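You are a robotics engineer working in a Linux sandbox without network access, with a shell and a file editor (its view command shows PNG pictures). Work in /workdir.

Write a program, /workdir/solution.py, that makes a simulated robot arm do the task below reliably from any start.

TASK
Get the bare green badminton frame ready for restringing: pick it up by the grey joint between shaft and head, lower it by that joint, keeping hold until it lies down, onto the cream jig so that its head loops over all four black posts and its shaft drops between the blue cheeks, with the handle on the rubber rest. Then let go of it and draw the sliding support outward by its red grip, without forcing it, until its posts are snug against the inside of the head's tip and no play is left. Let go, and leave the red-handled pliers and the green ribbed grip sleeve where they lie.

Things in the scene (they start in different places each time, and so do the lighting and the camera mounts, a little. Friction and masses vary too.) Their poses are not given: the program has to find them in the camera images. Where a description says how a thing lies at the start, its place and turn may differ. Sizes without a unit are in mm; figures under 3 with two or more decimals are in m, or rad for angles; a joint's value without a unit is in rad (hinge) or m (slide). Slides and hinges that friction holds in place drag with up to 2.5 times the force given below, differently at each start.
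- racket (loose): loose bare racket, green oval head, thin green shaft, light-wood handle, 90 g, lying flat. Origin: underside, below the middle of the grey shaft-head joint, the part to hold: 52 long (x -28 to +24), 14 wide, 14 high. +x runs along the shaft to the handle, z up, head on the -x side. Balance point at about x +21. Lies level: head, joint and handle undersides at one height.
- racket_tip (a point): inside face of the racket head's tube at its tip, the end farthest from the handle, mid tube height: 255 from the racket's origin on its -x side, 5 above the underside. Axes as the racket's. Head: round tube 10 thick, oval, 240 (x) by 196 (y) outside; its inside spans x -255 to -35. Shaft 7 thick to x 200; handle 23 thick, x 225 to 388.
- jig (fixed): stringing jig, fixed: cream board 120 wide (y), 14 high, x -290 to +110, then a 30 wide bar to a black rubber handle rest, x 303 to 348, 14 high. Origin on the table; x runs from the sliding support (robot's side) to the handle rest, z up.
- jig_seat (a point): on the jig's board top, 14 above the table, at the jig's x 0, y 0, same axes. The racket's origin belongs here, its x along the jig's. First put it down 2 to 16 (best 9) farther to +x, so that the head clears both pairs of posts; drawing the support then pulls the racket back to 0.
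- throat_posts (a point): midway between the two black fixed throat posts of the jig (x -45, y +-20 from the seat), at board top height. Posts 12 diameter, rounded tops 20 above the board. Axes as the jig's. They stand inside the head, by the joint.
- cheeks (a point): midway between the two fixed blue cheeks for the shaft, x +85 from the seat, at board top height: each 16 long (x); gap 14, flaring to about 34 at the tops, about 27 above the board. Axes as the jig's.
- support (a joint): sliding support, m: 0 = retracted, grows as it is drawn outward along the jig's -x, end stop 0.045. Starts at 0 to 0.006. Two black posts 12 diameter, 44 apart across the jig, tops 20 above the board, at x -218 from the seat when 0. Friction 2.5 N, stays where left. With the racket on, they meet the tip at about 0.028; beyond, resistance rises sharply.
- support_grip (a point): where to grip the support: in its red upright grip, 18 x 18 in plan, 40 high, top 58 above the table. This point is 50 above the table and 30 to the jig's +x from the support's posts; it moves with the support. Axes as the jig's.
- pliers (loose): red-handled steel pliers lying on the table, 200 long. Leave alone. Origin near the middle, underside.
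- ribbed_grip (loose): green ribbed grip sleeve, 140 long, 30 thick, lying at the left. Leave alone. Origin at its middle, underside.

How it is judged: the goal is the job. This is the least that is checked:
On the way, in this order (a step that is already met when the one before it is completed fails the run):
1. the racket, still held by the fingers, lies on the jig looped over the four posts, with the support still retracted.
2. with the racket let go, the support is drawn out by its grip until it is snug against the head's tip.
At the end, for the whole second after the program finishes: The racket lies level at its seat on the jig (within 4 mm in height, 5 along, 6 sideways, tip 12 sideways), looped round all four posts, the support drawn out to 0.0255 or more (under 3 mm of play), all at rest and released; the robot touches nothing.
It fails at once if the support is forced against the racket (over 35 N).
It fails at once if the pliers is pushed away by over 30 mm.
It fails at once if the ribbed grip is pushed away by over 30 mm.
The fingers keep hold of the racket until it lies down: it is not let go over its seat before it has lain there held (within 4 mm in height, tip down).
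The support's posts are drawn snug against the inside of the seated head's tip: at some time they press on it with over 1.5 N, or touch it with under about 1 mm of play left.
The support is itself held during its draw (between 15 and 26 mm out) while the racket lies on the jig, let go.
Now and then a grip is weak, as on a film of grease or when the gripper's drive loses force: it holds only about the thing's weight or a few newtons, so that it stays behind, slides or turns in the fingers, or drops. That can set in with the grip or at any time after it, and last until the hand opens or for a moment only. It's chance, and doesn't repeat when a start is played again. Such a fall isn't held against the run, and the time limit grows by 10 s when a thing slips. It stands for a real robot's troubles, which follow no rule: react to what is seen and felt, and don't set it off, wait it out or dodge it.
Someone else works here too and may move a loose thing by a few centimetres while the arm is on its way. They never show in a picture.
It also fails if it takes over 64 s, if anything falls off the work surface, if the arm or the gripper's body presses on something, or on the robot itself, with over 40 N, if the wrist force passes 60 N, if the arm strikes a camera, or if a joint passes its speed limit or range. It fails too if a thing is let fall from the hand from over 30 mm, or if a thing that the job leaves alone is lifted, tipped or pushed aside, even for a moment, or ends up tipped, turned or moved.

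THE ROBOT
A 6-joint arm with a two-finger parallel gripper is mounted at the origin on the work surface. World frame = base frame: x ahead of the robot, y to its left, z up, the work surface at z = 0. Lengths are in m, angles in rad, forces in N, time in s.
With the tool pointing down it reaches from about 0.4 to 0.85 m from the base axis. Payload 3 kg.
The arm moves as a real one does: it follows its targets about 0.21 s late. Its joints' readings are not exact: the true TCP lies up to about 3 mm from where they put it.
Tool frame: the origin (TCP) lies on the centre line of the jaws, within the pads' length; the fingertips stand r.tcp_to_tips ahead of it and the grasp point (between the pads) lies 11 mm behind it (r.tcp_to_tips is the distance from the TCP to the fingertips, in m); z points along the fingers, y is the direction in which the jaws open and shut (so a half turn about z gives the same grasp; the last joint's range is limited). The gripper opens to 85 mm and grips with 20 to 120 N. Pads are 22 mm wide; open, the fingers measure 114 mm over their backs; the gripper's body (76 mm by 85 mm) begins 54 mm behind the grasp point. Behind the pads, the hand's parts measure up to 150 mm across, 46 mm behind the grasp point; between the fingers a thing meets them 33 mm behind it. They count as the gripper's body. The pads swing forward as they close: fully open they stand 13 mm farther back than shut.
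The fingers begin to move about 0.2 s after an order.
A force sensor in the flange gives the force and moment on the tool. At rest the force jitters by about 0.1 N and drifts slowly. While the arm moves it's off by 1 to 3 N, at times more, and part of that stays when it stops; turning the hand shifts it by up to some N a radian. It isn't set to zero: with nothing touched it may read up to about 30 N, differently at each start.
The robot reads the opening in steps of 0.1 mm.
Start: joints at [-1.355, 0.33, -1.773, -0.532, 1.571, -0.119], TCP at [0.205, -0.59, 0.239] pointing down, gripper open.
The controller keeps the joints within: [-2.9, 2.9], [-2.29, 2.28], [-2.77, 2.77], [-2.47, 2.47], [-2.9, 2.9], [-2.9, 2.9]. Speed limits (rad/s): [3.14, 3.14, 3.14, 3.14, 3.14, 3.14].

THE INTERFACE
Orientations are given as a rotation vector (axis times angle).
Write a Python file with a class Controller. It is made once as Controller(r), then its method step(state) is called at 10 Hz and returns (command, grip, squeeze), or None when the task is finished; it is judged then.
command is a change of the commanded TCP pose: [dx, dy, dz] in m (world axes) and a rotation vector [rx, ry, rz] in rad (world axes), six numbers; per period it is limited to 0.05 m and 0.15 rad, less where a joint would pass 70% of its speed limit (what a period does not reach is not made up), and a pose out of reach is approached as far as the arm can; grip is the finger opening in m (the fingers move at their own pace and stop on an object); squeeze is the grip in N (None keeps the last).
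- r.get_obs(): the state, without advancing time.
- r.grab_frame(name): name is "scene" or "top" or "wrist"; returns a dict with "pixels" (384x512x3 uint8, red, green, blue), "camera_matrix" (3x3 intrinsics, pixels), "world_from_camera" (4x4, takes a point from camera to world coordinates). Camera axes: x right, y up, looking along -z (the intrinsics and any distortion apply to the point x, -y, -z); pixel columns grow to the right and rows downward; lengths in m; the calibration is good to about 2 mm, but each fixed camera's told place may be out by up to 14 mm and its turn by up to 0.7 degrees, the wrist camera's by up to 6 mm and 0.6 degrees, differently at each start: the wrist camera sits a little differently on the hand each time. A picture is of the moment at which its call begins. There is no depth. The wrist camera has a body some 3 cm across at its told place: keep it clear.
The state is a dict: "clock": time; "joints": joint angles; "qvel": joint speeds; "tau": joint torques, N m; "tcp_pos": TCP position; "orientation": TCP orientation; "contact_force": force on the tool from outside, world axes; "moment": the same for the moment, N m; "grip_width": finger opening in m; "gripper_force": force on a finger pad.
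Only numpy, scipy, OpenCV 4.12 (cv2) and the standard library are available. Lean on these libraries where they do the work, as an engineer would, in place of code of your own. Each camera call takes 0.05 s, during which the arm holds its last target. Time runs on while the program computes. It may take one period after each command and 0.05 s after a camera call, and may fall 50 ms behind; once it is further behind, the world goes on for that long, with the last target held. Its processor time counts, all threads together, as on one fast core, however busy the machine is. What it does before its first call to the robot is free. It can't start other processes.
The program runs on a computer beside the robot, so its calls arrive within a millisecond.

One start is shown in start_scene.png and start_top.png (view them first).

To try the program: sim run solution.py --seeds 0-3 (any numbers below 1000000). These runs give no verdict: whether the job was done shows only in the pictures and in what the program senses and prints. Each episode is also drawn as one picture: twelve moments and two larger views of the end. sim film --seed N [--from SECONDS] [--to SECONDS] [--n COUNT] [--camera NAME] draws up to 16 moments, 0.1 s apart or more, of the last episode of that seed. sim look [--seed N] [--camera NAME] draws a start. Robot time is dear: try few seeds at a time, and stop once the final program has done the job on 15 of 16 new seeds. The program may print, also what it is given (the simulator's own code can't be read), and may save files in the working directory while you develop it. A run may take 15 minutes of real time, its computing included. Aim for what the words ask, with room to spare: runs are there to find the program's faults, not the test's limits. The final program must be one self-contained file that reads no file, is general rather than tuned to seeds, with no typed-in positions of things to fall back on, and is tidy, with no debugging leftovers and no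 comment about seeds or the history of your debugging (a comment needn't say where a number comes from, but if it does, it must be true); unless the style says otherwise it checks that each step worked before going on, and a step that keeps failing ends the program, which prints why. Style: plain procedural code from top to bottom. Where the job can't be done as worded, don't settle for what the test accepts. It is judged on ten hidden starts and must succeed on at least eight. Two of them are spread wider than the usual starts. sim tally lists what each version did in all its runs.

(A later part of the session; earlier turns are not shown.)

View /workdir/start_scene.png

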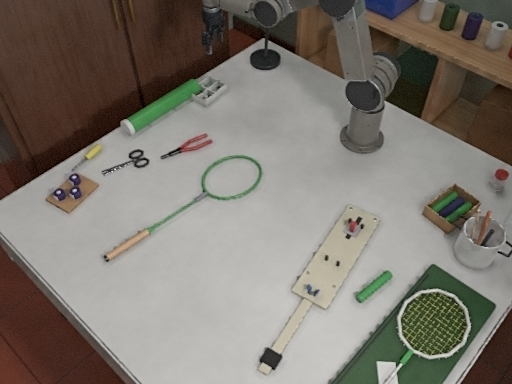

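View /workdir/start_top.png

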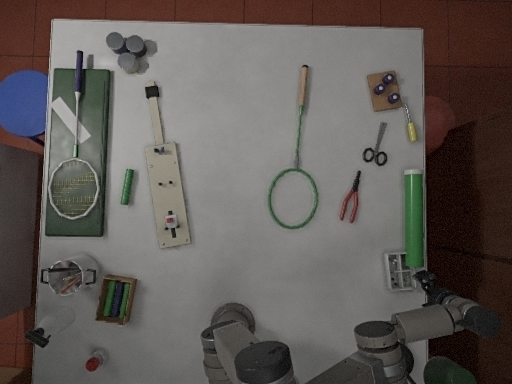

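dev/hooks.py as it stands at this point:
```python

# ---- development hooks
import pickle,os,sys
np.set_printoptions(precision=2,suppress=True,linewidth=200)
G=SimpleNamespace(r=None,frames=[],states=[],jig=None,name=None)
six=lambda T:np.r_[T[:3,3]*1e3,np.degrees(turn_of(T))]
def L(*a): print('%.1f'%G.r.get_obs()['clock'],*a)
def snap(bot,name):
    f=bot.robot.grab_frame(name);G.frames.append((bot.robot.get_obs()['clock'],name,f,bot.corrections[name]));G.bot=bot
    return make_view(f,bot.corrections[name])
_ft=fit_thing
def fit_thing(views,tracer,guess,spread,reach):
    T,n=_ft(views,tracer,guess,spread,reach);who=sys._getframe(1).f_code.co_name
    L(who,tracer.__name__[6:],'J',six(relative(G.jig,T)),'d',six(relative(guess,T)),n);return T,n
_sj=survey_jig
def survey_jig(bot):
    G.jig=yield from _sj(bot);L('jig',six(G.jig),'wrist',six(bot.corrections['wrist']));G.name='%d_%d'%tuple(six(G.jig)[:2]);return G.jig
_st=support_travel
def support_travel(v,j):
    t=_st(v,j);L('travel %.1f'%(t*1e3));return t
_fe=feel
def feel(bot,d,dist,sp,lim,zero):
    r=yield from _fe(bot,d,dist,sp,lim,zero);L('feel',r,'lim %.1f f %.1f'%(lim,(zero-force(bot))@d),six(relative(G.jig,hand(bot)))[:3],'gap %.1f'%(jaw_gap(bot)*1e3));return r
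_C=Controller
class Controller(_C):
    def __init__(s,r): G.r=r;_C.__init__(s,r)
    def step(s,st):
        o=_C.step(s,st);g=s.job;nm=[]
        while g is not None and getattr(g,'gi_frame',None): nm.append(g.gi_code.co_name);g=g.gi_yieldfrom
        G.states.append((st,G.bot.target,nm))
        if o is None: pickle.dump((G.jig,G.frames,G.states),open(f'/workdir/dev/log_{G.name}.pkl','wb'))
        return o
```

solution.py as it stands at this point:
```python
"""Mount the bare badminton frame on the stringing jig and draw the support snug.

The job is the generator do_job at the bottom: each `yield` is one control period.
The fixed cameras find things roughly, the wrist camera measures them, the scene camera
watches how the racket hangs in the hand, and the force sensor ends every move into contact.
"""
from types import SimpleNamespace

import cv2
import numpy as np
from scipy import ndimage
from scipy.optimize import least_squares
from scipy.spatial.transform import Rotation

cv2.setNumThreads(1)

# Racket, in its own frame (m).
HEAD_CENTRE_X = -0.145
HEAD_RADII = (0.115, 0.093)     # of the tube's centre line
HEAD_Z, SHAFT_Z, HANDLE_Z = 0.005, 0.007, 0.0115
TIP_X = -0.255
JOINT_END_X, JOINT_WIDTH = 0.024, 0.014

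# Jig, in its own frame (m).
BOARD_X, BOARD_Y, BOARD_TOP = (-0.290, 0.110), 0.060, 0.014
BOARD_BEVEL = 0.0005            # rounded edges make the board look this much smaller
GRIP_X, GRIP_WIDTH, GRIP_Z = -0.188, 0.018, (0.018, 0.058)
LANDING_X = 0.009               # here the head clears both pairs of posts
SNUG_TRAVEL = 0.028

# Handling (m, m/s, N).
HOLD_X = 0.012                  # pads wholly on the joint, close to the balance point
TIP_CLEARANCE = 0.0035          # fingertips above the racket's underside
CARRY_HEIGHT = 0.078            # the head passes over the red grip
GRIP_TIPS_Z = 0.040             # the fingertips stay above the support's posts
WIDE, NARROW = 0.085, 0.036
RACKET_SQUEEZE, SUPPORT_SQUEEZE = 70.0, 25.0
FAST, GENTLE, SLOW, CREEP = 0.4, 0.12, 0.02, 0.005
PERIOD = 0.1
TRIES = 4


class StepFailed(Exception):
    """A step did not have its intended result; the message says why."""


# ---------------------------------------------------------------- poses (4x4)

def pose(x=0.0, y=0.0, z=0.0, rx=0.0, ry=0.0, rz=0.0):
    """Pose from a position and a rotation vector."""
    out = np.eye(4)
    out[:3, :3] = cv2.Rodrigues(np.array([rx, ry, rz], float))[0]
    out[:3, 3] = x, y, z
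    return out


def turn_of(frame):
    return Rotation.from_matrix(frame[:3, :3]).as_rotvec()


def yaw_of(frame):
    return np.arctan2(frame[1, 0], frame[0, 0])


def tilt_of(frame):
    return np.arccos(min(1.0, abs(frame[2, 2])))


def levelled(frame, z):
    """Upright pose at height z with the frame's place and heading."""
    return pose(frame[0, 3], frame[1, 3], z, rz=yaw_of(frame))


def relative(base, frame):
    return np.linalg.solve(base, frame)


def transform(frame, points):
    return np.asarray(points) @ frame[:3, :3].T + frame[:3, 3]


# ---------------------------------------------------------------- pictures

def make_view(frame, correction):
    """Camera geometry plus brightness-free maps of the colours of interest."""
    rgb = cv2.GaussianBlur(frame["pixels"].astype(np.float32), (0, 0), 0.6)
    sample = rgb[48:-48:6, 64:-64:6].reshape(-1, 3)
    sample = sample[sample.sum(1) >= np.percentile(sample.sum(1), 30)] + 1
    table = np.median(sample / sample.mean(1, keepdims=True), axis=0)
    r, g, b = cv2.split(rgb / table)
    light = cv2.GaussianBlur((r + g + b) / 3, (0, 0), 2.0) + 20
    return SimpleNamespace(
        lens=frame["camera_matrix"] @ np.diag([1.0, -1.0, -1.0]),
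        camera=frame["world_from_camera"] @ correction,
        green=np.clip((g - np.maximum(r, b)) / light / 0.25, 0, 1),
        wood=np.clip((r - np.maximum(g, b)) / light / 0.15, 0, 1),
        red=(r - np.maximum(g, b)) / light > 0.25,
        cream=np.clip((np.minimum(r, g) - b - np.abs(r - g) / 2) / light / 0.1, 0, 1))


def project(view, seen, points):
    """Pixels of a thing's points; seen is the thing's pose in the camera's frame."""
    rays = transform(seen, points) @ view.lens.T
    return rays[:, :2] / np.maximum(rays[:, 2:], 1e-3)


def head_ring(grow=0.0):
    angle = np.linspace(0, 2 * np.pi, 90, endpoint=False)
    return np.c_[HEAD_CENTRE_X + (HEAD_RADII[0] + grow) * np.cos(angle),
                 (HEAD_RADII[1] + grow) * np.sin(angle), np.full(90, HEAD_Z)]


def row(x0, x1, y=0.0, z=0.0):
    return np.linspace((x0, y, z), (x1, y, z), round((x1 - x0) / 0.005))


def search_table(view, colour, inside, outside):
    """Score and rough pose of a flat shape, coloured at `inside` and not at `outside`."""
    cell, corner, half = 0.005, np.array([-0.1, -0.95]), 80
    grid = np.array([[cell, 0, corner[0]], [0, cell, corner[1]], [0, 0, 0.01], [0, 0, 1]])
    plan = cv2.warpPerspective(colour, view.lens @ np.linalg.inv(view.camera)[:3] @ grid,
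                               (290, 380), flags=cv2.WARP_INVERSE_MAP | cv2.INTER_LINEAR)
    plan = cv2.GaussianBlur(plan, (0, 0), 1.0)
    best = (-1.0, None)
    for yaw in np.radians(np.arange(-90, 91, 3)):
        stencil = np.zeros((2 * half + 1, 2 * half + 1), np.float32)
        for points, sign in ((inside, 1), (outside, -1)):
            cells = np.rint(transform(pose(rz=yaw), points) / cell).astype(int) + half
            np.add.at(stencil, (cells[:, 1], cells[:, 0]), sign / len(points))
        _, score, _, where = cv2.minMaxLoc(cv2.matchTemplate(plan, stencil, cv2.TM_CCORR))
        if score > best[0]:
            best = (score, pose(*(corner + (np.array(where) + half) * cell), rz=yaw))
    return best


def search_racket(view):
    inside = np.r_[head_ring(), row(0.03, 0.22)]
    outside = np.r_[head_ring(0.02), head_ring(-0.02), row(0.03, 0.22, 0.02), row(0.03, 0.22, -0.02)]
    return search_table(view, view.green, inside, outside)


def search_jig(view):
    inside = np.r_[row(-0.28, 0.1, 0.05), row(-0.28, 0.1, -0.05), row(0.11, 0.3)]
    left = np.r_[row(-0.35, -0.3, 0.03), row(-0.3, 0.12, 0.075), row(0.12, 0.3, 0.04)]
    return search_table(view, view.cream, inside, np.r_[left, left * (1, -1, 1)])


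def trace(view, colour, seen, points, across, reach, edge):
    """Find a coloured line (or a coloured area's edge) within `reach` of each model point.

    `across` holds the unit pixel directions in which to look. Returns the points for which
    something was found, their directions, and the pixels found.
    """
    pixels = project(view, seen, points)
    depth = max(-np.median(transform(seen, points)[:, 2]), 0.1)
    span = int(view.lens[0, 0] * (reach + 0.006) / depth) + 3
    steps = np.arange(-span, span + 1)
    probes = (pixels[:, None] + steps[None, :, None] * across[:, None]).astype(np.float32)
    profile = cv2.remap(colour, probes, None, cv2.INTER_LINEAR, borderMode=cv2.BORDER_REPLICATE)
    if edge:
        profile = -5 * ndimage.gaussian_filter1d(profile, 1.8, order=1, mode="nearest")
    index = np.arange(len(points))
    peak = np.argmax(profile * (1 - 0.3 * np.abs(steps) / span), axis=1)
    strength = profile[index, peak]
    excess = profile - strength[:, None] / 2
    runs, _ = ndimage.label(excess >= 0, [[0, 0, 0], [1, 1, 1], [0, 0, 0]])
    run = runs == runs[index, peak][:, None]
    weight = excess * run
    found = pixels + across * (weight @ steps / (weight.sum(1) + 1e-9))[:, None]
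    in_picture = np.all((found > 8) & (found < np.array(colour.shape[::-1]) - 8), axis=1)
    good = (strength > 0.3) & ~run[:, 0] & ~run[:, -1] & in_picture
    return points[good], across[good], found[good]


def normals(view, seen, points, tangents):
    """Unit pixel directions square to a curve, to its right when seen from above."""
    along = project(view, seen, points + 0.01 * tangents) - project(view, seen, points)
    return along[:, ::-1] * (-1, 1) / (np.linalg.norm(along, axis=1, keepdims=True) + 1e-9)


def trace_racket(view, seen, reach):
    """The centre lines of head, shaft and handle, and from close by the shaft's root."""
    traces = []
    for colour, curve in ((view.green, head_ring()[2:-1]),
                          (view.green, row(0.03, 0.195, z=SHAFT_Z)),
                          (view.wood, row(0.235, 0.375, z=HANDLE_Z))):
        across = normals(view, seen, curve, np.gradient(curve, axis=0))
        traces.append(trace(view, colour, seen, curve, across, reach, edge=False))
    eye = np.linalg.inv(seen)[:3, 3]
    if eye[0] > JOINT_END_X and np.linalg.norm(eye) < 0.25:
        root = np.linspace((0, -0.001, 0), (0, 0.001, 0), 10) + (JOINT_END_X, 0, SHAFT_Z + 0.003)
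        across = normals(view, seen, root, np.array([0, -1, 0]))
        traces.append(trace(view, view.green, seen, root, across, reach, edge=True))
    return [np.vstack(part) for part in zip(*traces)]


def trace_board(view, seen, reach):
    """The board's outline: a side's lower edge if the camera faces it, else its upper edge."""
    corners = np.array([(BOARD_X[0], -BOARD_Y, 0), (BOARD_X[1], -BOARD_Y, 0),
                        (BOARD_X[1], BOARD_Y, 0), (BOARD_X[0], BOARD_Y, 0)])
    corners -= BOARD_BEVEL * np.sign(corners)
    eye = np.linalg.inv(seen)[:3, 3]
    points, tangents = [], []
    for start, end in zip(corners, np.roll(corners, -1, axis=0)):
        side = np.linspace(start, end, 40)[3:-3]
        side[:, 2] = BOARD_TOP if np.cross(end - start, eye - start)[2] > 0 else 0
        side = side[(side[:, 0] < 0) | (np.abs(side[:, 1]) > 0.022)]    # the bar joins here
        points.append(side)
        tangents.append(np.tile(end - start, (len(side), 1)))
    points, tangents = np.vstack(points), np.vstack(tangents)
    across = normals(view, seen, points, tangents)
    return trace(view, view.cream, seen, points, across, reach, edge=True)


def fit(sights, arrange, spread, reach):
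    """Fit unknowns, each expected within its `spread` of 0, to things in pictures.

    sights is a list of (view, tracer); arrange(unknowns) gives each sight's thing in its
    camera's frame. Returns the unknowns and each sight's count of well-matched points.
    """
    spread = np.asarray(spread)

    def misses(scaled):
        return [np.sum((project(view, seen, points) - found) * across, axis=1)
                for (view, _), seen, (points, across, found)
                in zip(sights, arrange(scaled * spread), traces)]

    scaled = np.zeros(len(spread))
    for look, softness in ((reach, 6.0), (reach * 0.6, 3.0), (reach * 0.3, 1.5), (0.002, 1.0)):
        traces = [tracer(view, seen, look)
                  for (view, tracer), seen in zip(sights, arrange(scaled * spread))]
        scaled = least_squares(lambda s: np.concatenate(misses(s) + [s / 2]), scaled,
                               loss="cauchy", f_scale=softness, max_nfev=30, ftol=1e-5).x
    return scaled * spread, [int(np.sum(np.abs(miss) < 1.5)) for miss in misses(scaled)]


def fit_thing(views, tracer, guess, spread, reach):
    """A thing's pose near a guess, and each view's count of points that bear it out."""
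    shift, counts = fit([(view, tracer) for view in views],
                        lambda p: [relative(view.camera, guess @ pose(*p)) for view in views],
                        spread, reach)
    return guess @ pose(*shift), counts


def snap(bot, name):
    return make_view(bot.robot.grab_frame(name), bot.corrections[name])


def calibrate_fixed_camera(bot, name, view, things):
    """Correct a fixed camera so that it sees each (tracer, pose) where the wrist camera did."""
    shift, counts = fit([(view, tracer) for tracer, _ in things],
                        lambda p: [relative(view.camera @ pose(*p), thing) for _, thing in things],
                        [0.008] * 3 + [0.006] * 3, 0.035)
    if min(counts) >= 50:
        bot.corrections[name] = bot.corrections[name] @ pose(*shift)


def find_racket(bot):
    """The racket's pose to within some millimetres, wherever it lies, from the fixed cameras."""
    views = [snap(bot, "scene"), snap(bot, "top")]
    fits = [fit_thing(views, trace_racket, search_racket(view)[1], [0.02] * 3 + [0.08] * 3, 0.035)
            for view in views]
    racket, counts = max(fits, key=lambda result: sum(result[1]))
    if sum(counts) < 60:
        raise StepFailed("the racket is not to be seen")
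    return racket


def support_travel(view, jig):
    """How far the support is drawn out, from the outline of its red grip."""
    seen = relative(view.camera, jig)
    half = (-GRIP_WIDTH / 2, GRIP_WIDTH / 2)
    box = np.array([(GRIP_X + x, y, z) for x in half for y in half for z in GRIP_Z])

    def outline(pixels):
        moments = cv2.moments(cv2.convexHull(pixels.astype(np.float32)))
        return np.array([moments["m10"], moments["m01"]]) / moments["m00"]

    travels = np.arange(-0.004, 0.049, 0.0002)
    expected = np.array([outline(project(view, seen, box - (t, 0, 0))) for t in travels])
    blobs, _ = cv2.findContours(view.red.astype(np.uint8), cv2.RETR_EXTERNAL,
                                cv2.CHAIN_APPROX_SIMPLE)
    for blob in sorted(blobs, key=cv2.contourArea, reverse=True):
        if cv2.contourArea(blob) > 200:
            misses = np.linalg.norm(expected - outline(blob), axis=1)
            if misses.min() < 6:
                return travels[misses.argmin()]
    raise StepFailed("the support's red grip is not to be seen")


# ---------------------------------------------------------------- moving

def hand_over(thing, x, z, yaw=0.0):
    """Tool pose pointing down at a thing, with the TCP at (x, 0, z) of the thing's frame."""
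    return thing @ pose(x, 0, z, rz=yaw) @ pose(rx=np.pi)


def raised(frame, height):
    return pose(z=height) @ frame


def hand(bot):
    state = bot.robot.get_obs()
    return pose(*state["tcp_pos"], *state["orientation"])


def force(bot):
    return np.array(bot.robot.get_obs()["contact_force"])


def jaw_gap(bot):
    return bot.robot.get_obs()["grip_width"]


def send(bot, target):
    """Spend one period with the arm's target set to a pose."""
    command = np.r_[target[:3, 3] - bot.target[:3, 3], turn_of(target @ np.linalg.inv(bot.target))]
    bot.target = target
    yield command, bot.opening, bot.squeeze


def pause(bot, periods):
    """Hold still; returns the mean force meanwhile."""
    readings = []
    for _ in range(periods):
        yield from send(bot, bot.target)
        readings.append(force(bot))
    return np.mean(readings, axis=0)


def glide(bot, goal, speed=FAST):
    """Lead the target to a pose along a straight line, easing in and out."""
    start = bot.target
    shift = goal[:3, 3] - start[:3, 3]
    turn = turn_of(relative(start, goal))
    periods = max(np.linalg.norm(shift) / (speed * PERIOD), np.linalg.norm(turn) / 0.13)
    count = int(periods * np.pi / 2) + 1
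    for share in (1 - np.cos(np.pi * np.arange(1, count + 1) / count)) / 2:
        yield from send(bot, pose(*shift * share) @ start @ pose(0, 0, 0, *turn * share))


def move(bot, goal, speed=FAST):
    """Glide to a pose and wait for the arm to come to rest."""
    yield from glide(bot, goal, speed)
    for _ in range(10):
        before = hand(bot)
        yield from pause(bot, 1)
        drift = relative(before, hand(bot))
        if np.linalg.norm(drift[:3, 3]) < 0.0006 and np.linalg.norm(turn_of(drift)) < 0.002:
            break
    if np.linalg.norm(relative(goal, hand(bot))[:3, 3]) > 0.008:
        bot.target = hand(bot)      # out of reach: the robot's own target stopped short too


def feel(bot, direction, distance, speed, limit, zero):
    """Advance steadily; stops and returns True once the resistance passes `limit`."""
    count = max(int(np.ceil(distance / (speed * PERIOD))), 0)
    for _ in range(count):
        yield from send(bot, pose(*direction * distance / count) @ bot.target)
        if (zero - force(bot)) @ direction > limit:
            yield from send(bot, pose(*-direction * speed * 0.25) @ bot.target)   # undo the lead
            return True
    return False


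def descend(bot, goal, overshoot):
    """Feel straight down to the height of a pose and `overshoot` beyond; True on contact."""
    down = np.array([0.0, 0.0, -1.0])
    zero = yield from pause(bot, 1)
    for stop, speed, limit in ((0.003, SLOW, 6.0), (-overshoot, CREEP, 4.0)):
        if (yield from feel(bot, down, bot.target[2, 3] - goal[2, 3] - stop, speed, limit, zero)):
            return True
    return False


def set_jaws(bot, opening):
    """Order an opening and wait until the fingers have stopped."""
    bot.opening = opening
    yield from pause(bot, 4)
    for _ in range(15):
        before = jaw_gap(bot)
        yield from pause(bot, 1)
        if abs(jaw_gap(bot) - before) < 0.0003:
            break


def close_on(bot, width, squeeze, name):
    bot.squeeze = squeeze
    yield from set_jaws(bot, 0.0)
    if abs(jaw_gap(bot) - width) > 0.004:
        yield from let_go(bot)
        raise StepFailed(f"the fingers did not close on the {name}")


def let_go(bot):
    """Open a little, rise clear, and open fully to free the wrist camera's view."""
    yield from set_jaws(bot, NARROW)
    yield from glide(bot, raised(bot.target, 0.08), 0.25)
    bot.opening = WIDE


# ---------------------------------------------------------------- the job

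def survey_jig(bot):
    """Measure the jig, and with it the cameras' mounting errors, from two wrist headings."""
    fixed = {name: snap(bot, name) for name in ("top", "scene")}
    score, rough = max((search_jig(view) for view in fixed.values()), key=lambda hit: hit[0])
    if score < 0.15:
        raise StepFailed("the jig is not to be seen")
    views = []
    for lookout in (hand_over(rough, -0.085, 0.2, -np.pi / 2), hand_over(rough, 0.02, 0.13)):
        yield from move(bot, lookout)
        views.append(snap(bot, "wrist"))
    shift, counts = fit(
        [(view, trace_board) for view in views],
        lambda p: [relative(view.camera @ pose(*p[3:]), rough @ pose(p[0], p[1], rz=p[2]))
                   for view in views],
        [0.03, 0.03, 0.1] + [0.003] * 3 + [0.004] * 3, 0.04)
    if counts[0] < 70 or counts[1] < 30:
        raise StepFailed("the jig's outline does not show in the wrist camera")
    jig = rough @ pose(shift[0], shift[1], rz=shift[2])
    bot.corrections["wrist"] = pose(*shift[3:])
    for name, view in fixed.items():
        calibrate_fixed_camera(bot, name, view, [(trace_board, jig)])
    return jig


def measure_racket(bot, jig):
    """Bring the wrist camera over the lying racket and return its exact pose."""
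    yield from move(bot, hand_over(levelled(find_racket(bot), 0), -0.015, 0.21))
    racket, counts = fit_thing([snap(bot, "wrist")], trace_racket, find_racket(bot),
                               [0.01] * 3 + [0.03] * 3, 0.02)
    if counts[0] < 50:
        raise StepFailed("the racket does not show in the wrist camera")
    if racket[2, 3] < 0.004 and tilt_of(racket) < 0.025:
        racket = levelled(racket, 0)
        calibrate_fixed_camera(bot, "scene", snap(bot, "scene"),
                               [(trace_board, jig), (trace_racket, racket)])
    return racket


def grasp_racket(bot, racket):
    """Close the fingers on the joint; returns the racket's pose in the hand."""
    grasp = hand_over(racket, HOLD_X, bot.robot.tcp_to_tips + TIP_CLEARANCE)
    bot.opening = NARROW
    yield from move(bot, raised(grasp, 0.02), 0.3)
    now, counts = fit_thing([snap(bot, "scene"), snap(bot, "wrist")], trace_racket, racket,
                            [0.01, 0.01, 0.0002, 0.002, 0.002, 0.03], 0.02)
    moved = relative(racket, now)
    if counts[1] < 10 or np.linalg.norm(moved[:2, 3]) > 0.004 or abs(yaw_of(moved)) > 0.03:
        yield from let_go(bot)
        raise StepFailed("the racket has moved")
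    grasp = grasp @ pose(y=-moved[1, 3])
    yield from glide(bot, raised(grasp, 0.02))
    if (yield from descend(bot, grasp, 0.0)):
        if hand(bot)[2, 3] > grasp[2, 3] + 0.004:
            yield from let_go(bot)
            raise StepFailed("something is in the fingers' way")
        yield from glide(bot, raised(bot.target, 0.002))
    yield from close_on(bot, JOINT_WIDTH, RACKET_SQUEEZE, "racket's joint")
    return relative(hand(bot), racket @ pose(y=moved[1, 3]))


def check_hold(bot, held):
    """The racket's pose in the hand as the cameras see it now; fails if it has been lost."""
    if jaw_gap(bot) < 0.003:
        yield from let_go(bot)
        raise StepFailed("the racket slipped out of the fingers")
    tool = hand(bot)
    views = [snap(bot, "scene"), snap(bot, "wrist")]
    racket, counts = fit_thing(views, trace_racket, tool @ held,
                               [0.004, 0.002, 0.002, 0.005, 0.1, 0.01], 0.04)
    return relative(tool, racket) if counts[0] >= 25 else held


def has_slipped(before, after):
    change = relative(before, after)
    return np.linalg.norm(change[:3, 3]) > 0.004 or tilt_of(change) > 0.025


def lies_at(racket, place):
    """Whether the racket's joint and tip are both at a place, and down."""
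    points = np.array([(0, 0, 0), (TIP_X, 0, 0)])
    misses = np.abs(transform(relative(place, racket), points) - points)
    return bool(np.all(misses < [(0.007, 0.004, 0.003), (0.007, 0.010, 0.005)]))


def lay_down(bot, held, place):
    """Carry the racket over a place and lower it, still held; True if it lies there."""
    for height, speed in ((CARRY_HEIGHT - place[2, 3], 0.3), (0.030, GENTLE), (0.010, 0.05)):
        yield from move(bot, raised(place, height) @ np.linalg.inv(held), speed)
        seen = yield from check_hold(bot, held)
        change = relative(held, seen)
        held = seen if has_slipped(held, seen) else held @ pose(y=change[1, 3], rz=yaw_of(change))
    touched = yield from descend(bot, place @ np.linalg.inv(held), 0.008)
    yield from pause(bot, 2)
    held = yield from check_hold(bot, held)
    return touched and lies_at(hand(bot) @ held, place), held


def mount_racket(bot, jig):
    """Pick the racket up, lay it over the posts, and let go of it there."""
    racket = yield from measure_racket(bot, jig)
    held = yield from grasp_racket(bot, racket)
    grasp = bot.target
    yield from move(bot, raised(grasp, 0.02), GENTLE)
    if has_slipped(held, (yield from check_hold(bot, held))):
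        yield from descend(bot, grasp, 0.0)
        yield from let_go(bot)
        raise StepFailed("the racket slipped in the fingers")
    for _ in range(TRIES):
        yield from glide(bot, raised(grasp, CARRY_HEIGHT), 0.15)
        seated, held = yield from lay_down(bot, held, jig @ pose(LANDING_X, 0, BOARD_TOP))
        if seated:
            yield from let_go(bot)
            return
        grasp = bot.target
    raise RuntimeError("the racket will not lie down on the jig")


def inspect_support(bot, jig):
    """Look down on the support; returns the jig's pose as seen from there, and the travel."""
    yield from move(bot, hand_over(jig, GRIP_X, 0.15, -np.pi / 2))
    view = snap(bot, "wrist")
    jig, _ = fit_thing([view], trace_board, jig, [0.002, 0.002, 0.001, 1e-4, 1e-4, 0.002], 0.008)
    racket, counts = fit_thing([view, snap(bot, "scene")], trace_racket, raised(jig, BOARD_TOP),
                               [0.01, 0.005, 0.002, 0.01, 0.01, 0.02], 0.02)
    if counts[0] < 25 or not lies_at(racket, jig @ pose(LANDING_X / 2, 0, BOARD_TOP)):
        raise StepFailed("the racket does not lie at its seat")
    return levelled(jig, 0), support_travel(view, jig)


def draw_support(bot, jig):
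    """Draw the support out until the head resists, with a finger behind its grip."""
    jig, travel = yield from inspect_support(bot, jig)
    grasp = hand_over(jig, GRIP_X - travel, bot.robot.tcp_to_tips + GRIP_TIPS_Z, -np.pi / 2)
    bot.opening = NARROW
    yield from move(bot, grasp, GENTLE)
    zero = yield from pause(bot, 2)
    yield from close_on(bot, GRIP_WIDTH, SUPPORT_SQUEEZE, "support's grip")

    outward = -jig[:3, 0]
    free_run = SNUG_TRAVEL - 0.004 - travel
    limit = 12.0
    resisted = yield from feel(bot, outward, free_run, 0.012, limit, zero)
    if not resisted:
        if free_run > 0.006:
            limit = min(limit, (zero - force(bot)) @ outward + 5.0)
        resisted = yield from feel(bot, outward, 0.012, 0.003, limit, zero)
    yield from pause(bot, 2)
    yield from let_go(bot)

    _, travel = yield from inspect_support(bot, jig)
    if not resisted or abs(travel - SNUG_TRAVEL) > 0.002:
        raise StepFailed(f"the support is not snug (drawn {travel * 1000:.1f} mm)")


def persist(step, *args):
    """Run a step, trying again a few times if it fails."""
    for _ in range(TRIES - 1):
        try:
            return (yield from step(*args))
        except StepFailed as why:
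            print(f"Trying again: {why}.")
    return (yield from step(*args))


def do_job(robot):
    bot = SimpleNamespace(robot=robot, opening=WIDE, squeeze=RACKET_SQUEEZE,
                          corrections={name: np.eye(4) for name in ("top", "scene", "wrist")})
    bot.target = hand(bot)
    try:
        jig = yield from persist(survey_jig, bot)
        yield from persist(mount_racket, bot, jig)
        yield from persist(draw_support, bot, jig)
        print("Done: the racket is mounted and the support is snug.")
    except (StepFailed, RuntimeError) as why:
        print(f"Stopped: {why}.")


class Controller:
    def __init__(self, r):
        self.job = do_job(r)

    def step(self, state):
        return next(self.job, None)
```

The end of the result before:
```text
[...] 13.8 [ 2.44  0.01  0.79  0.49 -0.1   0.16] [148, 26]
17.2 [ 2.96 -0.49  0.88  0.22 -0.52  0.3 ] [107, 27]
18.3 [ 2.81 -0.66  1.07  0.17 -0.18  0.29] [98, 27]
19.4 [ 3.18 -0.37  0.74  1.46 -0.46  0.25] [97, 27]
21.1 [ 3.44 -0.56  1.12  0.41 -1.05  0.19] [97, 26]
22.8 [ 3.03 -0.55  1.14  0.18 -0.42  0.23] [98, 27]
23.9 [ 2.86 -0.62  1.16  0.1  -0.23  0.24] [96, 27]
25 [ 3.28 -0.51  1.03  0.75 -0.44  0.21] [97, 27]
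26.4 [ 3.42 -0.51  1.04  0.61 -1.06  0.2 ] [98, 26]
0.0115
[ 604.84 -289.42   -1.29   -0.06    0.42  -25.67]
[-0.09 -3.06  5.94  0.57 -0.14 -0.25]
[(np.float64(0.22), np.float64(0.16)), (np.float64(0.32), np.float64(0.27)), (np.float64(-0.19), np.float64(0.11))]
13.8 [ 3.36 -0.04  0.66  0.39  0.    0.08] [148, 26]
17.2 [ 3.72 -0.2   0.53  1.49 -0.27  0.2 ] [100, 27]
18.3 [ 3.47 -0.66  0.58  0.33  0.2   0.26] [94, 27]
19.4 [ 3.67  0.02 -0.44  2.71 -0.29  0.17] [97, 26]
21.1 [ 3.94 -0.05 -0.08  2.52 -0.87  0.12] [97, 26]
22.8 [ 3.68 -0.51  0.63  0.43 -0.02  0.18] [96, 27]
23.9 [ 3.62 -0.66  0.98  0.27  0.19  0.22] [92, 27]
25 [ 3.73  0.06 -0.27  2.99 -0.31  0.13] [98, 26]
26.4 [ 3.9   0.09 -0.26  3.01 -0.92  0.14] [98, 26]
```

```bash
cd /workdir; python3 - <<'E'
import sys,pickle;sys.path.insert(0,'.')
from solution import *
np.set_printoptions(precision=1,suppress=True,linewidth=200,floatmode='fixed')
J,F,S=pickle.load(open('dev/log_650_100.pkl','rb'))
z=None
for st,T,nm in S:
    if 32.3<=st['clock']<=35 or 36.3<st['clock']<37.5:
        if z is None:z=st;print(st['joints'].round(3).tolist())
        print('%.1f'%st['clock'],(st['joints']-z['joints'])*1e3,st['tau']-z['tau'],turn_of(pose(0,0,0,*st['orientation'])@np.linalg.inv(T))@J[:3,:3]*1e3,'%.1f'%(st['contact_force']-z['contact_force'])[2])
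g=lambda n,t:min((f for f in F if f[1]==n),key=lambda f:abs(f[0]-t))
v=make_view(*g('scene',10.6)[2:]);R,_=fit_thing([v],trace_racket,pose(.605,-.289,rz=-.447),[.01,.01,1e-4,1e-4,1e-4,.02],.01)
seen=relative(v.camera,R);p,a,f=trace_racket(v,seen,.002);m=((project(v,seen,p)-f)*a).sum(1);print(m[p[:,0]>0]*10)
E
```

```text
[-0.018, 0.569, -2.461, -1.46, 1.57, 1.367]
32.3 [0.0 0.0 0.0 0.0 0.0 0.0] [0.0 0.0 0.0 0.0 0.0 0.0] [-1.3  0.1 -0.6] 0.0
32.4 [ 0.0  0.0  0.0 -0.0 -0.0 -0.0] [ 0.0  0.0  0.0 -0.0 -0.1 -0.1] [-1.3  0.1 -0.6] -0.1
32.5 [ 0.0  0.0 -0.0 -0.5  0.0  0.0] [ 0.0  0.2 -0.0  1.0  0.0 -0.2] [-1.3 -0.4 -0.6] 3.6
32.6 [ 0.0  0.0 -0.0 -0.5  0.0  0.0] [ 0.1  0.2 -0.0  1.2 -0.0 -0.3] [-1.3 -0.4 -0.6] 3.6
32.7 [ 0.0  0.0 -0.0 -0.5  0.0 -0.8] [-0.2 -0.1 -1.4  1.2  0.0  0.1] [-1.3 -0.3  0.2] 3.7
32.8 [-0.0  0.0 -0.9 -1.7 -0.0 -1.0] [-1.5 -2.5 -2.5  1.4 -0.0  0.0] [-1.4 -0.6  0.4] 2.3
32.9 [-0.3 -0.0 -3.6 -4.4 -0.1 -1.0] [-3.2 -6.0 -3.7  2.4  0.0 -0.1] [-1.5 -0.7  0.2] 7.7
33.0 [-1.1 -0.0 -6.7 -7.8  0.7 -1.1] [-0.2 -9.1 -4.5  3.2 -0.3 -0.3] [-0.8 -1.2 -0.7] 11.0
33.1 [ -1.8  -0.0 -10.0 -11.5   1.1  -2.3] [ -0.7 -12.1  -5.3   4.0  -0.4   0.0] [-0.5 -1.6 -0.1] 14.6
33.2 [ -2.3  -0.1 -13.5 -15.2   1.2  -2.3] [ -0.9 -15.2  -6.2   4.9  -0.5  -0.2] [-0.5 -1.9 -0.6] 18.5
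33.3 [ -2.8  -0.1 -17.0 -18.9   1.3  -3.4] [ -0.9 -18.1  -7.0   5.6  -0.5   0.1] [-0.4 -2.2  0.0] 21.7
33.4 [ -3.3  -0.1 -20.4 -22.7   1.3  -3.5] [ -1.0 -21.0  -7.8   6.4  -0.5  -0.2] [-0.4 -2.5 -0.3] 24.7
33.5 [ -3.8  -0.1 -23.9 -26.5   1.4  -3.6] [ -1.0 -23.8  -8.7   7.0  -0.5  -0.3] [-0.4 -2.8 -0.8] 28.2
33.6 [ -4.3  -0.1 -27.4 -30.2   1.5  -4.8] [ -1.1 -26.5  -9.6   7.7  -0.5  -0.0] [-0.4 -3.1 -0.1] 31.7
33.7 [ -4.8  -0.1 -30.9 -33.9   1.6  -4.8] [ -1.2 -29.2 -10.5   8.3  -0.6  -0.3] [-0.4 -3.3 -0.6] 34.2
33.8 [ -5.3  -0.1 -34.4 -37.7   1.6  -6.0] [ -1.2 -31.8 -11.3   8.9  -0.6   0.0] [-0.4 -3.6  0.1] 37.2
33.9 [ -5.8  -0.1 -37.9 -41.4   1.7  -6.1] [ -1.2 -34.1 -12.1   9.5  -0.6  -0.2] [-0.4 -3.8 -0.3] 39.8
34.0 [ -6.3  -0.2 -41.5 -45.2   1.7  -6.7] [ -1.3 -36.4 -12.8  10.1  -0.6   0.0] [-0.4 -4.0 -0.1] 42.4
34.1 [ -6.8  -0.2 -45.0 -48.9   1.7  -7.3] [ -1.2 -38.7 -13.5  10.7  -0.6  -0.1] [-0.5 -4.3 -0.1] 45.2
34.2 [ -7.3  -0.8 -48.8 -52.0   1.7  -7.3] [ -1.0 -34.1 -12.8  10.0  -0.6  -0.3] [-0.5 -4.2 -0.6] 43.0
34.3 [ -7.9  -1.3 -52.7 -55.3   1.7  -8.6] [ -1.1 -34.6 -12.7  10.0  -0.6  -0.1] [-0.4 -4.1  0.1] 41.9
34.4 [ -8.4  -1.6 -56.4 -58.7   1.7  -8.6] [ -1.1 -34.6 -12.8  10.0  -0.6  -0.3] [-0.4 -4.1 -0.5] 42.0
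34.5 [ -9.0  -1.9 -60.2 -62.1   1.7  -9.8] [ -1.2 -34.5 -12.8  10.0  -0.6   0.0] [-0.4 -4.1  0.2] 42.1
34.6 [ -9.5  -2.2 -63.8 -65.5   1.7 -10.2] [ -1.1 -34.4 -12.7  10.1  -0.6   0.0] [-0.4 -4.1  0.1] 42.4
34.7 [ -9.9  -2.4 -66.5 -68.0   1.7 -10.7] [ -1.1 -34.4 -12.7  10.1  -0.6  -0.0] [-0.4 -4.1  0.1] 41.9
34.8 [-10.2  -2.6 -68.3 -69.7   1.7 -10.9] [ -1.1 -34.4 -12.8  10.1  -0.6  -0.0] [-0.4 -4.1  0.1] 42.0
34.9 [-10.4  -2.6 -69.6 -70.9   1.7 -11.1] [ -1.1 -34.4 -12.7  10.1  -0.6  -0.0] [-0.4 -4.1  0.1] 42.1
36.3 [-12.4  -3.5 -83.4 -83.8   1.7 -13.2] [ -1.1 -34.1 -12.9  10.2  -0.6  -0.0] [-0.5 -4.1  0.1] 42.4
36.4 [-12.6  -3.5 -84.3 -84.8   1.7 -13.3] [ -1.2 -34.3 -13.3  10.2  -0.6  -0.0] [-0.5 -4.1  0.1] 41.5
36.5 [-12.7  -3.5 -85.1 -85.7   1.7 -13.5] [ -1.2 -34.6 -14.1  10.2  -0.6  -0.0] [-0.5 -4.3  0.2] 39.1
36.6 [-12.8  -3.5 -85.8 -86.6   1.7 -13.6] [ -1.3 -34.8 -15.0  10.1  -0.6  -0.0] [-0.5 -4.5  0.2] 35.9
36.7 [-12.9  -3.5 -86.4 -87.4   1.8 -13.7] [ -1.2 -35.0 -15.5  10.2  -0.6  -0.1] [-0.5 -4.6  0.2] 33.1
36.8 [-12.9  -3.5 -86.4 -87.4   1.8 -13.7] [ -0.8 -34.7 -13.7  10.8  -0.6  -0.0] [-0.5 -4.6  0.2] 33.0
36.9 [-12.9  -3.5 -86.4 -87.4   1.8 -13.7] [ -0.7 -34.6 -12.2  11.5  -0.6   0.0] [-0.5 -4.6  0.2] 33.1
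37.0 [-12.9  -3.5 -86.4 -87.4   1.8 -13.7] [ -0.6 -34.5 -11.5  11.9  -0.6   0.0] [-0.5 -4.6  0.2] 32.9
37.1 [-12.9  -3.5 -86.4 -87.4   1.8 -13.7] [ -0.5 -34.5 -11.2  12.0  -0.6   0.0] [-0.5 -4.6  0.2] 33.1
37.2 [-12.9  -3.4 -89.3 -86.8   1.6 -13.8] [ -0.6 -36.8  -1.2  12.8  -0.6   0.0] [ 0.1 -1.1  0.2] 0.1
37.3 [-12.9  -3.4 -89.5 -86.8   1.6 -13.8] [ -0.5 -51.0  -1.3  17.2  -0.9   0.1] [ 0.1 -0.9  0.2] -0.1
37.4 [-12.9  -3.7 -89.5 -83.7   1.6 -13.8] [ -0.4 -56.0  -0.8  15.0  -1.1   0.1] [0.7 1.8 0.2] -0.2
[ 2.3  2.0  1.5  1.6  1.0  0.8  0.4  0.2  0.1 -0.3 -0.5 -1.3 -1.6 -2.0 -2.7 -2.7 -3.6 -3.4 -2.7 -3.1 -3.2 -3.3 -3.6 -4.0 -4.8 -5.1 -5.4 -5.5 -5.7 -5.7 -6.1 -6.6 -7.2  3.4  3.3  2.9  3.0  3.0  2.3
  2.7  2.3  2.4  2.9  2.6  2.3  1.5  1.5  1.4  1.6  1.5  1.2  1.0  1.4  0.8  0.7  0.5  0.1  0.3  0.4  0.2 -0.3]
```

```bash
cd /workdir; python3 - <<'E'
s=open('solution.py').read()
s=s.replace('HEAD_Z, SHAFT_Z, HANDLE_Z = 0.005, 0.007, 0.0115','HEAD_Z, SHAFT_Z, HANDLE_Z = 0.005, 0.006, 0.0115     # the shaft rises towards the handle')
s=s.replace("row(0.03, 0.195, z=SHAFT_Z)),","np.linspace((0.03, 0, SHAFT_Z), (0.195, 0, HANDLE_Z), 33)),")
s=s.replace("WIDE, NARROW = 0.085, 0.036","WIDE, NARROW = 0.085, 0.033").replace("70.0, 25.0","55.0, 20.0").replace("0.4, 0.12, 0.02, 0.005","0.4, 0.15, 0.018, 0.005\nGIVE = 2e-5                     # m per period that the drawing hand yields to 1 N of side load")
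s=s.replace('''the message says why."""
''','''it can be tried again."""


class GiveUp(Exception):
    """The job cannot go on."""
''')
a=s.index('def feel');b=s.index('def set_jaws')
s=s[:a]+'''def descend(bot, goal, overshoot):
    """Feel straight down to the height of a pose and `overshoot` beyond; True on contact."""
    zero = yield from pause(bot, 1)
    for stop, speed, limit in ((0.003, SLOW, 7.0), (-overshoot, CREEP, 4.0)):
        while (left := bot.target[2, 3] - goal[2, 3] - stop) > 1e-6:
            yield from send(bot, raised(bot.target, -min(left, speed * PERIOD)))
            if force(bot)[2] - zero[2] > limit:
                yield from send(bot, raised(bot.target, speed * ARM_LAG))
                return True
    return False


'''+s[b:]
s=s.replace("PERIOD = 0.1\n","PERIOD, ARM_LAG = 0.1, 0.21\n")
a=s.index('def close_on');b=s.index('def let_go')
s=s[:a]+'''def close_on(bot, width, squeeze, name):
    """Grip a part of known width, and check by opening and pad force that it is held."""
    bot.squeeze = squeeze
    yield from set_jaws(bot, 0.0)
    if abs(jaw_gap(bot) - width) > 0.004 or bot.robot.get_obs()["gripper_force"] < squeeze / 2:
        yield from let_go(bot)
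        raise StepFailed(f"the fingers have no firm hold of the {name}")


'''+s[b:]
a=s.index('def grasp_racket');b=s.index('class Controller')
s=s[:a]+'''def grasp_racket(bot, racket):
    """Close the fingers on the joint; returns the racket's pose in the hand."""
    tcp_z = bot.robot.tcp_to_tips + TIP_CLEARANCE
    standoff = 0.018 if racket[2, 3] == 0 else 0.03     # more where the jig is near
    bot.opening = NARROW
    yield from move(bot, raised(hand_over(racket, HOLD_X, tcp_z), standoff), 0.3)
    now, counts = fit_thing([snap(bot, "scene"), snap(bot, "wrist")], trace_racket, racket,
                            [0.01, 0.01, 0.0001, 0.0005, 0.0005, 0.03], 0.02)
    moved = relative(racket, now)
    if counts[1] < 15 or np.linalg.norm(moved[:2, 3]) > 0.007 or abs(yaw_of(moved)) > 0.04:
        yield from let_go(bot)
        raise StepFailed("the racket has moved")
    grasp = hand_over(now, HOLD_X, tcp_z)
    yield from glide(bot, raised(grasp, standoff))
    if (yield from descend(bot, grasp, 0.0)):
        if hand(bot)[2, 3] > grasp[2, 3] + 0.005:
            yield from let_go(bot)
            raise StepFailed("something is in the fingers' way")
        yield from move(bot, raised(hand(bot), 0.001))
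    yield from close_on(bot, JOINT_WIDTH, RACKET_SQUEEZE, "racket's joint")
    return relative(hand(bot), now)


def check_hold(bot, held):
    """How the racket has shifted from its pose `held` in the hand; fails if it is lost."""
    if jaw_gap(bot) < 0.003:
        yield from let_go(bot)
        raise StepFailed("the racket slipped out of the fingers")
    expected = hand(bot) @ held
    racket, _ = fit_thing([snap(bot, "scene"), snap(bot, "wrist")], trace_racket, expected,
                          [0.01, 0.002, 0.001, 0.003, 0.1, 0.01], 0.04)
    return relative(expected, racket)


def is_slip(shift):
    return np.linalg.norm(shift[:3, 3]) > 0.004 or tilt_of(shift) > 0.03


def lies_at(racket, place):
    """Whether the racket's joint and tip are both at a place, and down."""
    points = np.array([(0, 0, 0), (TIP_X, 0, 0)])
    misses = np.abs(transform(relative(place, racket), points) - points)
    return bool(np.all(misses < [(0.007, 0.005, 0.004), (0.007, 0.011, 0.007)]))


def lay_down(bot, held, place):
    """Carry the racket over a place and lower it, still held; True if it lies there.

    The hand stays upright: a racket that has tipped in the fingers is levelled by the jig.
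    """
    aim = held
    for height, speed in ((CARRY_HEIGHT - place[2, 3], 0.3), (0.030, GENTLE), (0.010, 0.05)):
        yield from move(bot, raised(place, height) @ np.linalg.inv(aim), speed)
        shift = yield from check_hold(bot, held)
        aim = held @ levelled(shift, min(shift[2, 3], 0))
    touched = yield from descend(bot, place @ np.linalg.inv(aim), 0.008)
    yield from pause(bot, 2)
    shift = yield from check_hold(bot, held)
    return touched and lies_at(hand(bot) @ held @ shift, place)


def mount_racket(bot, jig):
    """Pick the racket up, lay it over the posts, and let go of it there."""
    racket = yield from measure_racket(bot, jig)
    held = yield from grasp_racket(bot, racket)
    low = bot.target
    yield from move(bot, raised(low, 0.02), GENTLE)
    if is_slip((yield from check_hold(bot, held))):
        yield from descend(bot, low, 0.0)
        yield from let_go(bot)
        raise StepFailed("the racket slipped in the fingers")
    for _ in range(TRIES):
        yield from glide(bot, raised(low, CARRY_HEIGHT), GENTLE)
        if (yield from lay_down(bot, held, jig @ pose(LANDING_X, 0, BOARD_TOP))):
            yield from let_go(bot)
            return
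        low = bot.target
    raise GiveUp("the racket will not lie down on the jig")


def inspect_support(bot, jig):
    """Look down on the support; returns the jig's pose as seen from there, and the travel."""
    yield from move(bot, hand_over(jig, GRIP_X, 0.15, -np.pi / 2))
    view = snap(bot, "wrist")
    jig, _ = fit_thing([view], trace_board, jig, [0.002, 0.002, 0.001, 1e-4, 1e-4, 0.002], 0.008)
    racket, counts = fit_thing([view, snap(bot, "scene")], trace_racket, raised(jig, BOARD_TOP),
                               [0.01, 0.005, 0.002, 0.01, 0.01, 0.02], 0.02)
    if counts[0] < 25 or not any(lies_at(racket, jig @ pose(x, 0, BOARD_TOP)) for x in (0, LANDING_X)):
        raise StepFailed("the racket does not lie at its seat")
    return levelled(jig, 0), support_travel(view, jig)


def pull(bot, outward, travel, zero):
    """Pull the held support until resistance rises above its own drag; True if it did."""
    gap = jaw_gap(bot)
    sliding_from = travel + 0.004
    drags = []
    while travel < SNUG_TRAVEL + 0.010:
        load = force(bot) - zero
        resistance = -load @ outward
        if abs(jaw_gap(bot) - gap) > 0.002 or np.linalg.norm(load) > 35:
            return False
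        if sliding_from < travel < SNUG_TRAVEL - 0.002:
            drags.append(resistance)
        limit = min(np.median(drags[-8:]) + 4.0, 13.0) if drags else 11.0
        if resistance > limit and (zero - (yield from pause(bot, 3))) @ outward > limit:
            return True
        advance = PERIOD * (0.012 if travel < SNUG_TRAVEL - 0.004 else 0.003)
        side_load = load + resistance * outward
        yield from send(bot, pose(*advance * outward + GIVE * side_load) @ bot.target)
        travel += advance
    return False


def draw_support(bot, jig):
    """Draw the support snug, gripping it with one finger behind its grip."""
    jig, travel = yield from inspect_support(bot, jig)
    travel = np.clip(travel, 0.002, SNUG_TRAVEL - 0.003)    # so closing jams it against nothing
    outward = -jig[:3, 0]
    grasp = hand_over(jig, GRIP_X - travel, bot.robot.tcp_to_tips + GRIP_TIPS_Z, -np.pi / 2)
    bot.opening = NARROW
    # A joint sticks when it reverses: arrive with the joints already turning the draw's way.
    yield from move(bot, pose(*-0.003 * outward) @ raised(grasp, -0.004), GENTLE)
    yield from glide(bot, grasp)
    yield from pause(bot, 5)
    zero = yield from pause(bot, 2)
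    yield from close_on(bot, GRIP_WIDTH, SUPPORT_SQUEEZE, "support's grip")
    resisted = yield from pull(bot, outward, travel, zero)
    yield from let_go(bot)
    _, travel = yield from inspect_support(bot, jig)
    if not resisted or abs(travel - SNUG_TRAVEL) > 0.0025:
        raise StepFailed(f"the support is not snug (drawn {travel * 1000:.1f} mm)")


def persist(step, *args):
    """Run a step, trying again a few times if it fails."""
    for _ in range(TRIES):
        try:
            return (yield from step(*args))
        except StepFailed as failure:
            why = str(failure)
            print(f"{step.__name__} failed: {why}.")
    raise GiveUp(f"{step.__name__} keeps failing: {why}")


def do_job(robot):
    bot = SimpleNamespace(robot=robot, opening=WIDE, squeeze=RACKET_SQUEEZE,
                          corrections={name: np.eye(4) for name in ("top", "scene", "wrist")})
    bot.target = hand(bot)
    try:
        jig = yield from persist(survey_jig, bot)
        yield from persist(mount_racket, bot, jig)
        yield from persist(draw_support, bot, jig)
        print("Done: the racket is mounted and the support is snug.")
    except GiveUp as why:
        print(f"Stopped: {why}.")


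'''+s[b:]
s=s.replace("GRIP_TIPS_Z = 0.040 ","GRIP_TIPS_Z = 0.042 ")
open('solution.py','w').write(s)
h=open('dev/hooks.py').read()
a=h.index('_fe=feel');b=h.index('_C=Controller')
h=h[:a]+'''_de=descend
def descend(bot,g,o):
    r=yield from _de(bot,g,o);L('descend',r,'dz %.1f'%((hand(bot)[2,3]-g[2,3])*1e3),'gap %.1f'%(jaw_gap(bot)*1e3));return r
_pu=pull
def pull(bot,o,t,z):
    n=len(G.states);r=yield from _pu(bot,o,t,z);f=np.array([s[0]['contact_force']-z for s in G.states[n:]]+[force(bot)-z])@G.jig[:3,:3]
    L('pull',r,'med',np.median(f,0),'min',f.min(0),'max',f.max(0));return r
'''+h[b:]
h=h.replace("    L(who,","    if who!='find_racket' and tracer is trace_racket: L(who,").replace(",n);return T,n",",n)\n    return T,n")
open('dev/hooks.py','w').write(h)
E
cat solution.py dev/hooks.py > dev/dbg.py; sim run dev/dbg.py --seeds 1-3
```

```text
seed 1: stopped at 40.59 s: the force at the wrist passed 60 N (40.59 s, 0.9 s of it while the program computed)
  peaks (forces smoothed over 0.04 s; joint_speed as a share of its limit): {'wrist_N': 61.18, 'joint_speed': 0.4}
  printed:
    6.3 jig [650.67 100.99   0.     0.     0.    10.63] wrist [ 4.3   2.28  2.64 -0.03  0.08  0.04]
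    9.1 measure_racket racket J [-116.79 -375.25   -0.71   -0.01    0.35  -36.28] d [-3.8  -1.92 -2.4  -1.01  0.63 -0.28] [88]
    10.8 grasp_racket racket J [-116.21 -375.5     0.12    0.01   -0.01  -36.23] d [ 0.62  0.14  0.12  0.01 -0.01  0.05] [148, 31]
    12.4 descend False dz 1.6 gap 33.0
    mount_racket failed: the racket slipped out of the fingers.
    16.6 measure_racket racket J [-116.76 -375.64   -0.81    0.02    0.38  -36.08] d [-2.01 -2.36 -3.43 -0.94  0.6  -0.24] [88]
    18.3 grasp_racket racket J [-116.13 -375.85    0.13    0.01   -0.01  -36.03] d [ 0.63  0.2   0.13  0.01 -0.01  0.05] [148, 31]
    20.0 descend False dz 1.6 gap 33.0
    21.4 check_hold racket J [-115.69 -376.33   20.45    0.32   -0.22  -35.9 ] d [ 0.36 -0.09  0.56  0.36 -0.08  0.13] [148, 27]
    24.8 check_hold racket J [ 9.62 -1.28 78.5   0.04 -0.96  0.32] d [ 0.71 -0.71 -0.12  0.05 -0.88  0.35] [106, 28]
    25.8 check_hold racket J [ 9.28 -0.37 45.17  0.01 -0.75  0.01] d [ 0.59 -0.83  0.01  0.02 -0.65  0.32] [97, 27]
    26.9 check_hold racket J [ 8.42 -0.17 24.11  0.13 -0.68 -0.04] d [ 0.96 -0.8   0.03  0.12 -0.73  0.3 ] [97, 28]
    28.5 descend True dz 0.1 gap 12.0
    28.8 check_hold racket J [10.32  0.27 14.39  0.02 -0.84 -0.05] d [ 1.07 -0.75  0.33  0.04 -0.63  0.24] [97, 28]
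    32.4 inspect_support racket J [11.4   0.57 14.29  0.57 -0.04 -0.39] d [11.93  0.44  0.21  0.57 -0.04 -0.42] [82, 138]
    32.4 travel 2.2
    37.0 pull False med [ 3.29 -1.07  2.71] min [ -1.02  -5.25 -39.2 ] max [ 3.71  1.82 18.19]
    39.1 inspect_support racket J [ 4.88  0.35 14.93  0.29 -0.13 -0.14] d [ 5.32  0.23  0.37  0.29 -0.13 -0.22] [79, 135]
    39.1 travel 21.6
    draw_support failed: the support is not snug (drawn 21.6 mm).
    39.4 inspect_support racket J [ 4.9   0.34 14.86  0.38 -0.13 -0.13] d [ 5.32  0.41  0.25  0.38 -0.13 -0.15] [78, 135]
    39.4 travel 21.6
seed 2: ran (39.0 s, 1.0 s of it while the program computed)
  peaks (forces smoothed over 0.04 s; joint_speed as a share of its limit): {'wrist_N': 35.32, 'joint_speed': 0.43}; upsets: ['racket was moved 19 mm at 9.7 s']
  printed:
    6.7 jig [626.56 144.49   0.     0.     0.    -7.06] wrist [-0.06  1.24  4.31  0.25  0.19  0.03]
    9.2 measure_racket racket J [  72.06 -294.5    -0.03   -0.2    -0.24    4.98] d [ 0.74 -2.09 -1.42 -1.11  0.15 -0.32] [97]
    11.0 grasp_racket racket J [  89.47 -300.25    1.86    0.01   -0.05    5.11] d [16.85 -7.25  1.86  0.01 -0.05  0.13] [130, 29]
    mount_racket failed: the racket has moved.
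    13.8 measure_racket racket J [  89.66 -301.3    -0.13   -0.23   -0.24    4.99] d [-0.43 -1.85 -2.99 -0.95  0.35 -0.41] [97]
    15.5 grasp_racket racket J [  89.35 -299.99    1.87    0.01   -0.02    5.04] d [-0.19  1.32  1.87  0.01 -0.03  0.05] [134, 32]
    17.2 descend False dz 1.4 gap 33.0
    18.6 check_hold racket J [  90.29 -301.27   22.19    0.11   -0.38    5.09] d [ 0.45 -1.23  0.47  0.09 -0.32  0.05] [131, 27]
    21.7 check_hold racket J [ 9.63 -1.43 79.56 -0.01 -0.61  0.03] d [ 0.29 -1.25 -0.72 -0.06 -0.4   0.04] [122, 27]
    22.8 check_hold racket J [ 9.25 -0.35 44.61  0.11 -0.55  0.16] d [-0.03 -1.49 -1.15  0.1  -0.43  0.2 ] [116, 28]
    23.9 check_hold racket J [ 8.2  -0.65 23.66  0.04 -0.49 -0.07] d [ 0.38 -1.49 -1.29  0.08 -0.57  0.14] [104, 27]
    25.4 descend True dz 0.6 gap 11.8
    25.7 check_hold racket J [ 9.83  0.42 14.09  0.09 -0.65 -0.05] d [ 0.04 -1.51 -1.8   0.06 -0.44  0.11] [107, 27]
    29.3 inspect_support racket J [12.16  0.73 14.09 -0.03 -0.04 -0.42] d [11.84  0.95 -0.33 -0.03 -0.04 -0.49] [82, 125]
    29.3 travel 1.4
    35.4 pull True med [ 4.46 -2.06 -4.81] min [  0.47  -5.32 -32.34] max [ 9.68 11.95 15.9 ]
    37.6 inspect_support racket J [-0.21  0.21 14.82 -0.27 -0.2   0.02] d [-0.5   0.4   0.63 -0.27 -0.2  -0.07] [78, 124]
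    37.6 travel 28.0
    Done: the racket is mounted and the support is snug.
seed 3: ran (42.84 s, 0.94 s of it while the program computed)
  peaks (forces smoothed over 0.04 s; joint_speed as a share of its limit): {'wrist_N': 17.59, 'joint_speed': 0.42}; upsets: ['racket was moved 25 mm at 8.1 s']
  printed:
    6.7 jig [625.83 196.44   0.     0.     0.     3.1 ] wrist [-0.56 -1.16 -0.06  0.21 -0.19 -0.05]
    9.7 measure_racket racket J [ -31.22 -439.52   -0.95   -0.23    0.1   -35.74] d [-1.81 -1.03 -2.95 -1.3   0.26 -0.37] [88]
    11.4 grasp_racket racket J [ -30.99 -439.22    0.72    0.02   -0.01  -35.62] d [ 0.01  0.37  0.72  0.02 -0.    0.12] [148, 31]
    13.2 descend False dz 1.5 gap 33.0
    mount_racket failed: the racket slipped out of the fingers.
    17.2 measure_racket racket J [ -31.17 -440.26   -0.83   -0.37    0.13  -35.62] d [-1.27 -1.3  -2.51 -1.4   0.25 -0.3 ] [90]
    19.2 grasp_racket racket J [ -31.16 -439.78    0.66    0.02   -0.    -35.52] d [-0.27  0.39  0.66  0.02 -0.    0.1 ] [147, 32]
    20.9 descend False dz 1.6 gap 33.0
    22.3 check_hold racket J [ -31.19 -440.76   20.28    1.03   -0.38  -35.44] d [ 0.27 -0.84 -0.13  1.06 -0.03  0.08] [142, 26]
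    25.9 check_hold racket J [ 9.44 -1.68 78.63  0.1  -0.87  0.31] d [ 0.44 -1.26  0.02  0.06 -0.8   0.33] [104, 26]
    26.9 check_hold racket J [ 9.53 -0.21 45.19  0.12 -0.9   0.04] d [ 0.45 -1.45  0.06  0.08 -0.79  0.37] [103, 26]
    28.0 check_hold racket J [ 8.4  -0.71 23.46  0.06 -0.73  0.01] d [ 0.56 -1.53 -0.74  0.11 -0.76  0.39] [96, 23]
    29.6 descend True dz -0.1 gap 11.9
    29.9 check_hold racket J [ 9.77  0.2  14.49  0.03 -0.66  0.01] d [ 0.63 -1.44 -0.1   0.05 -0.48  0.34] [96, 23]
    33.5 inspect_support racket J [11.31  1.1  14.76 -0.   -0.27 -0.38] d [10.9   1.82 -0.94 -0.   -0.27 -0.34] [82, 128]
    33.5 travel 4.6
    39.4 pull True med [5.94 0.07 0.36] min [-4.29 -1.76 -7.42] max [14.92  1.72 15.77]
    41.5 inspect_support racket J [-0.86  0.68 15.36 -0.12 -0.44  0.07] d [-1.1   1.25  0.06 -0.12 -0.44  0.12] [78, 129]
    41.5 travel 28.4
    Done: the racket is mounted and the support is snug.
seed 1 drawn, picture: /workdir/pics/film_7_1.png
seed 2 drawn, picture: /workdir/pics/film_7_2.png
seed 3 drawn, picture: /workdir/pics/film_7_3.png
3 run
```

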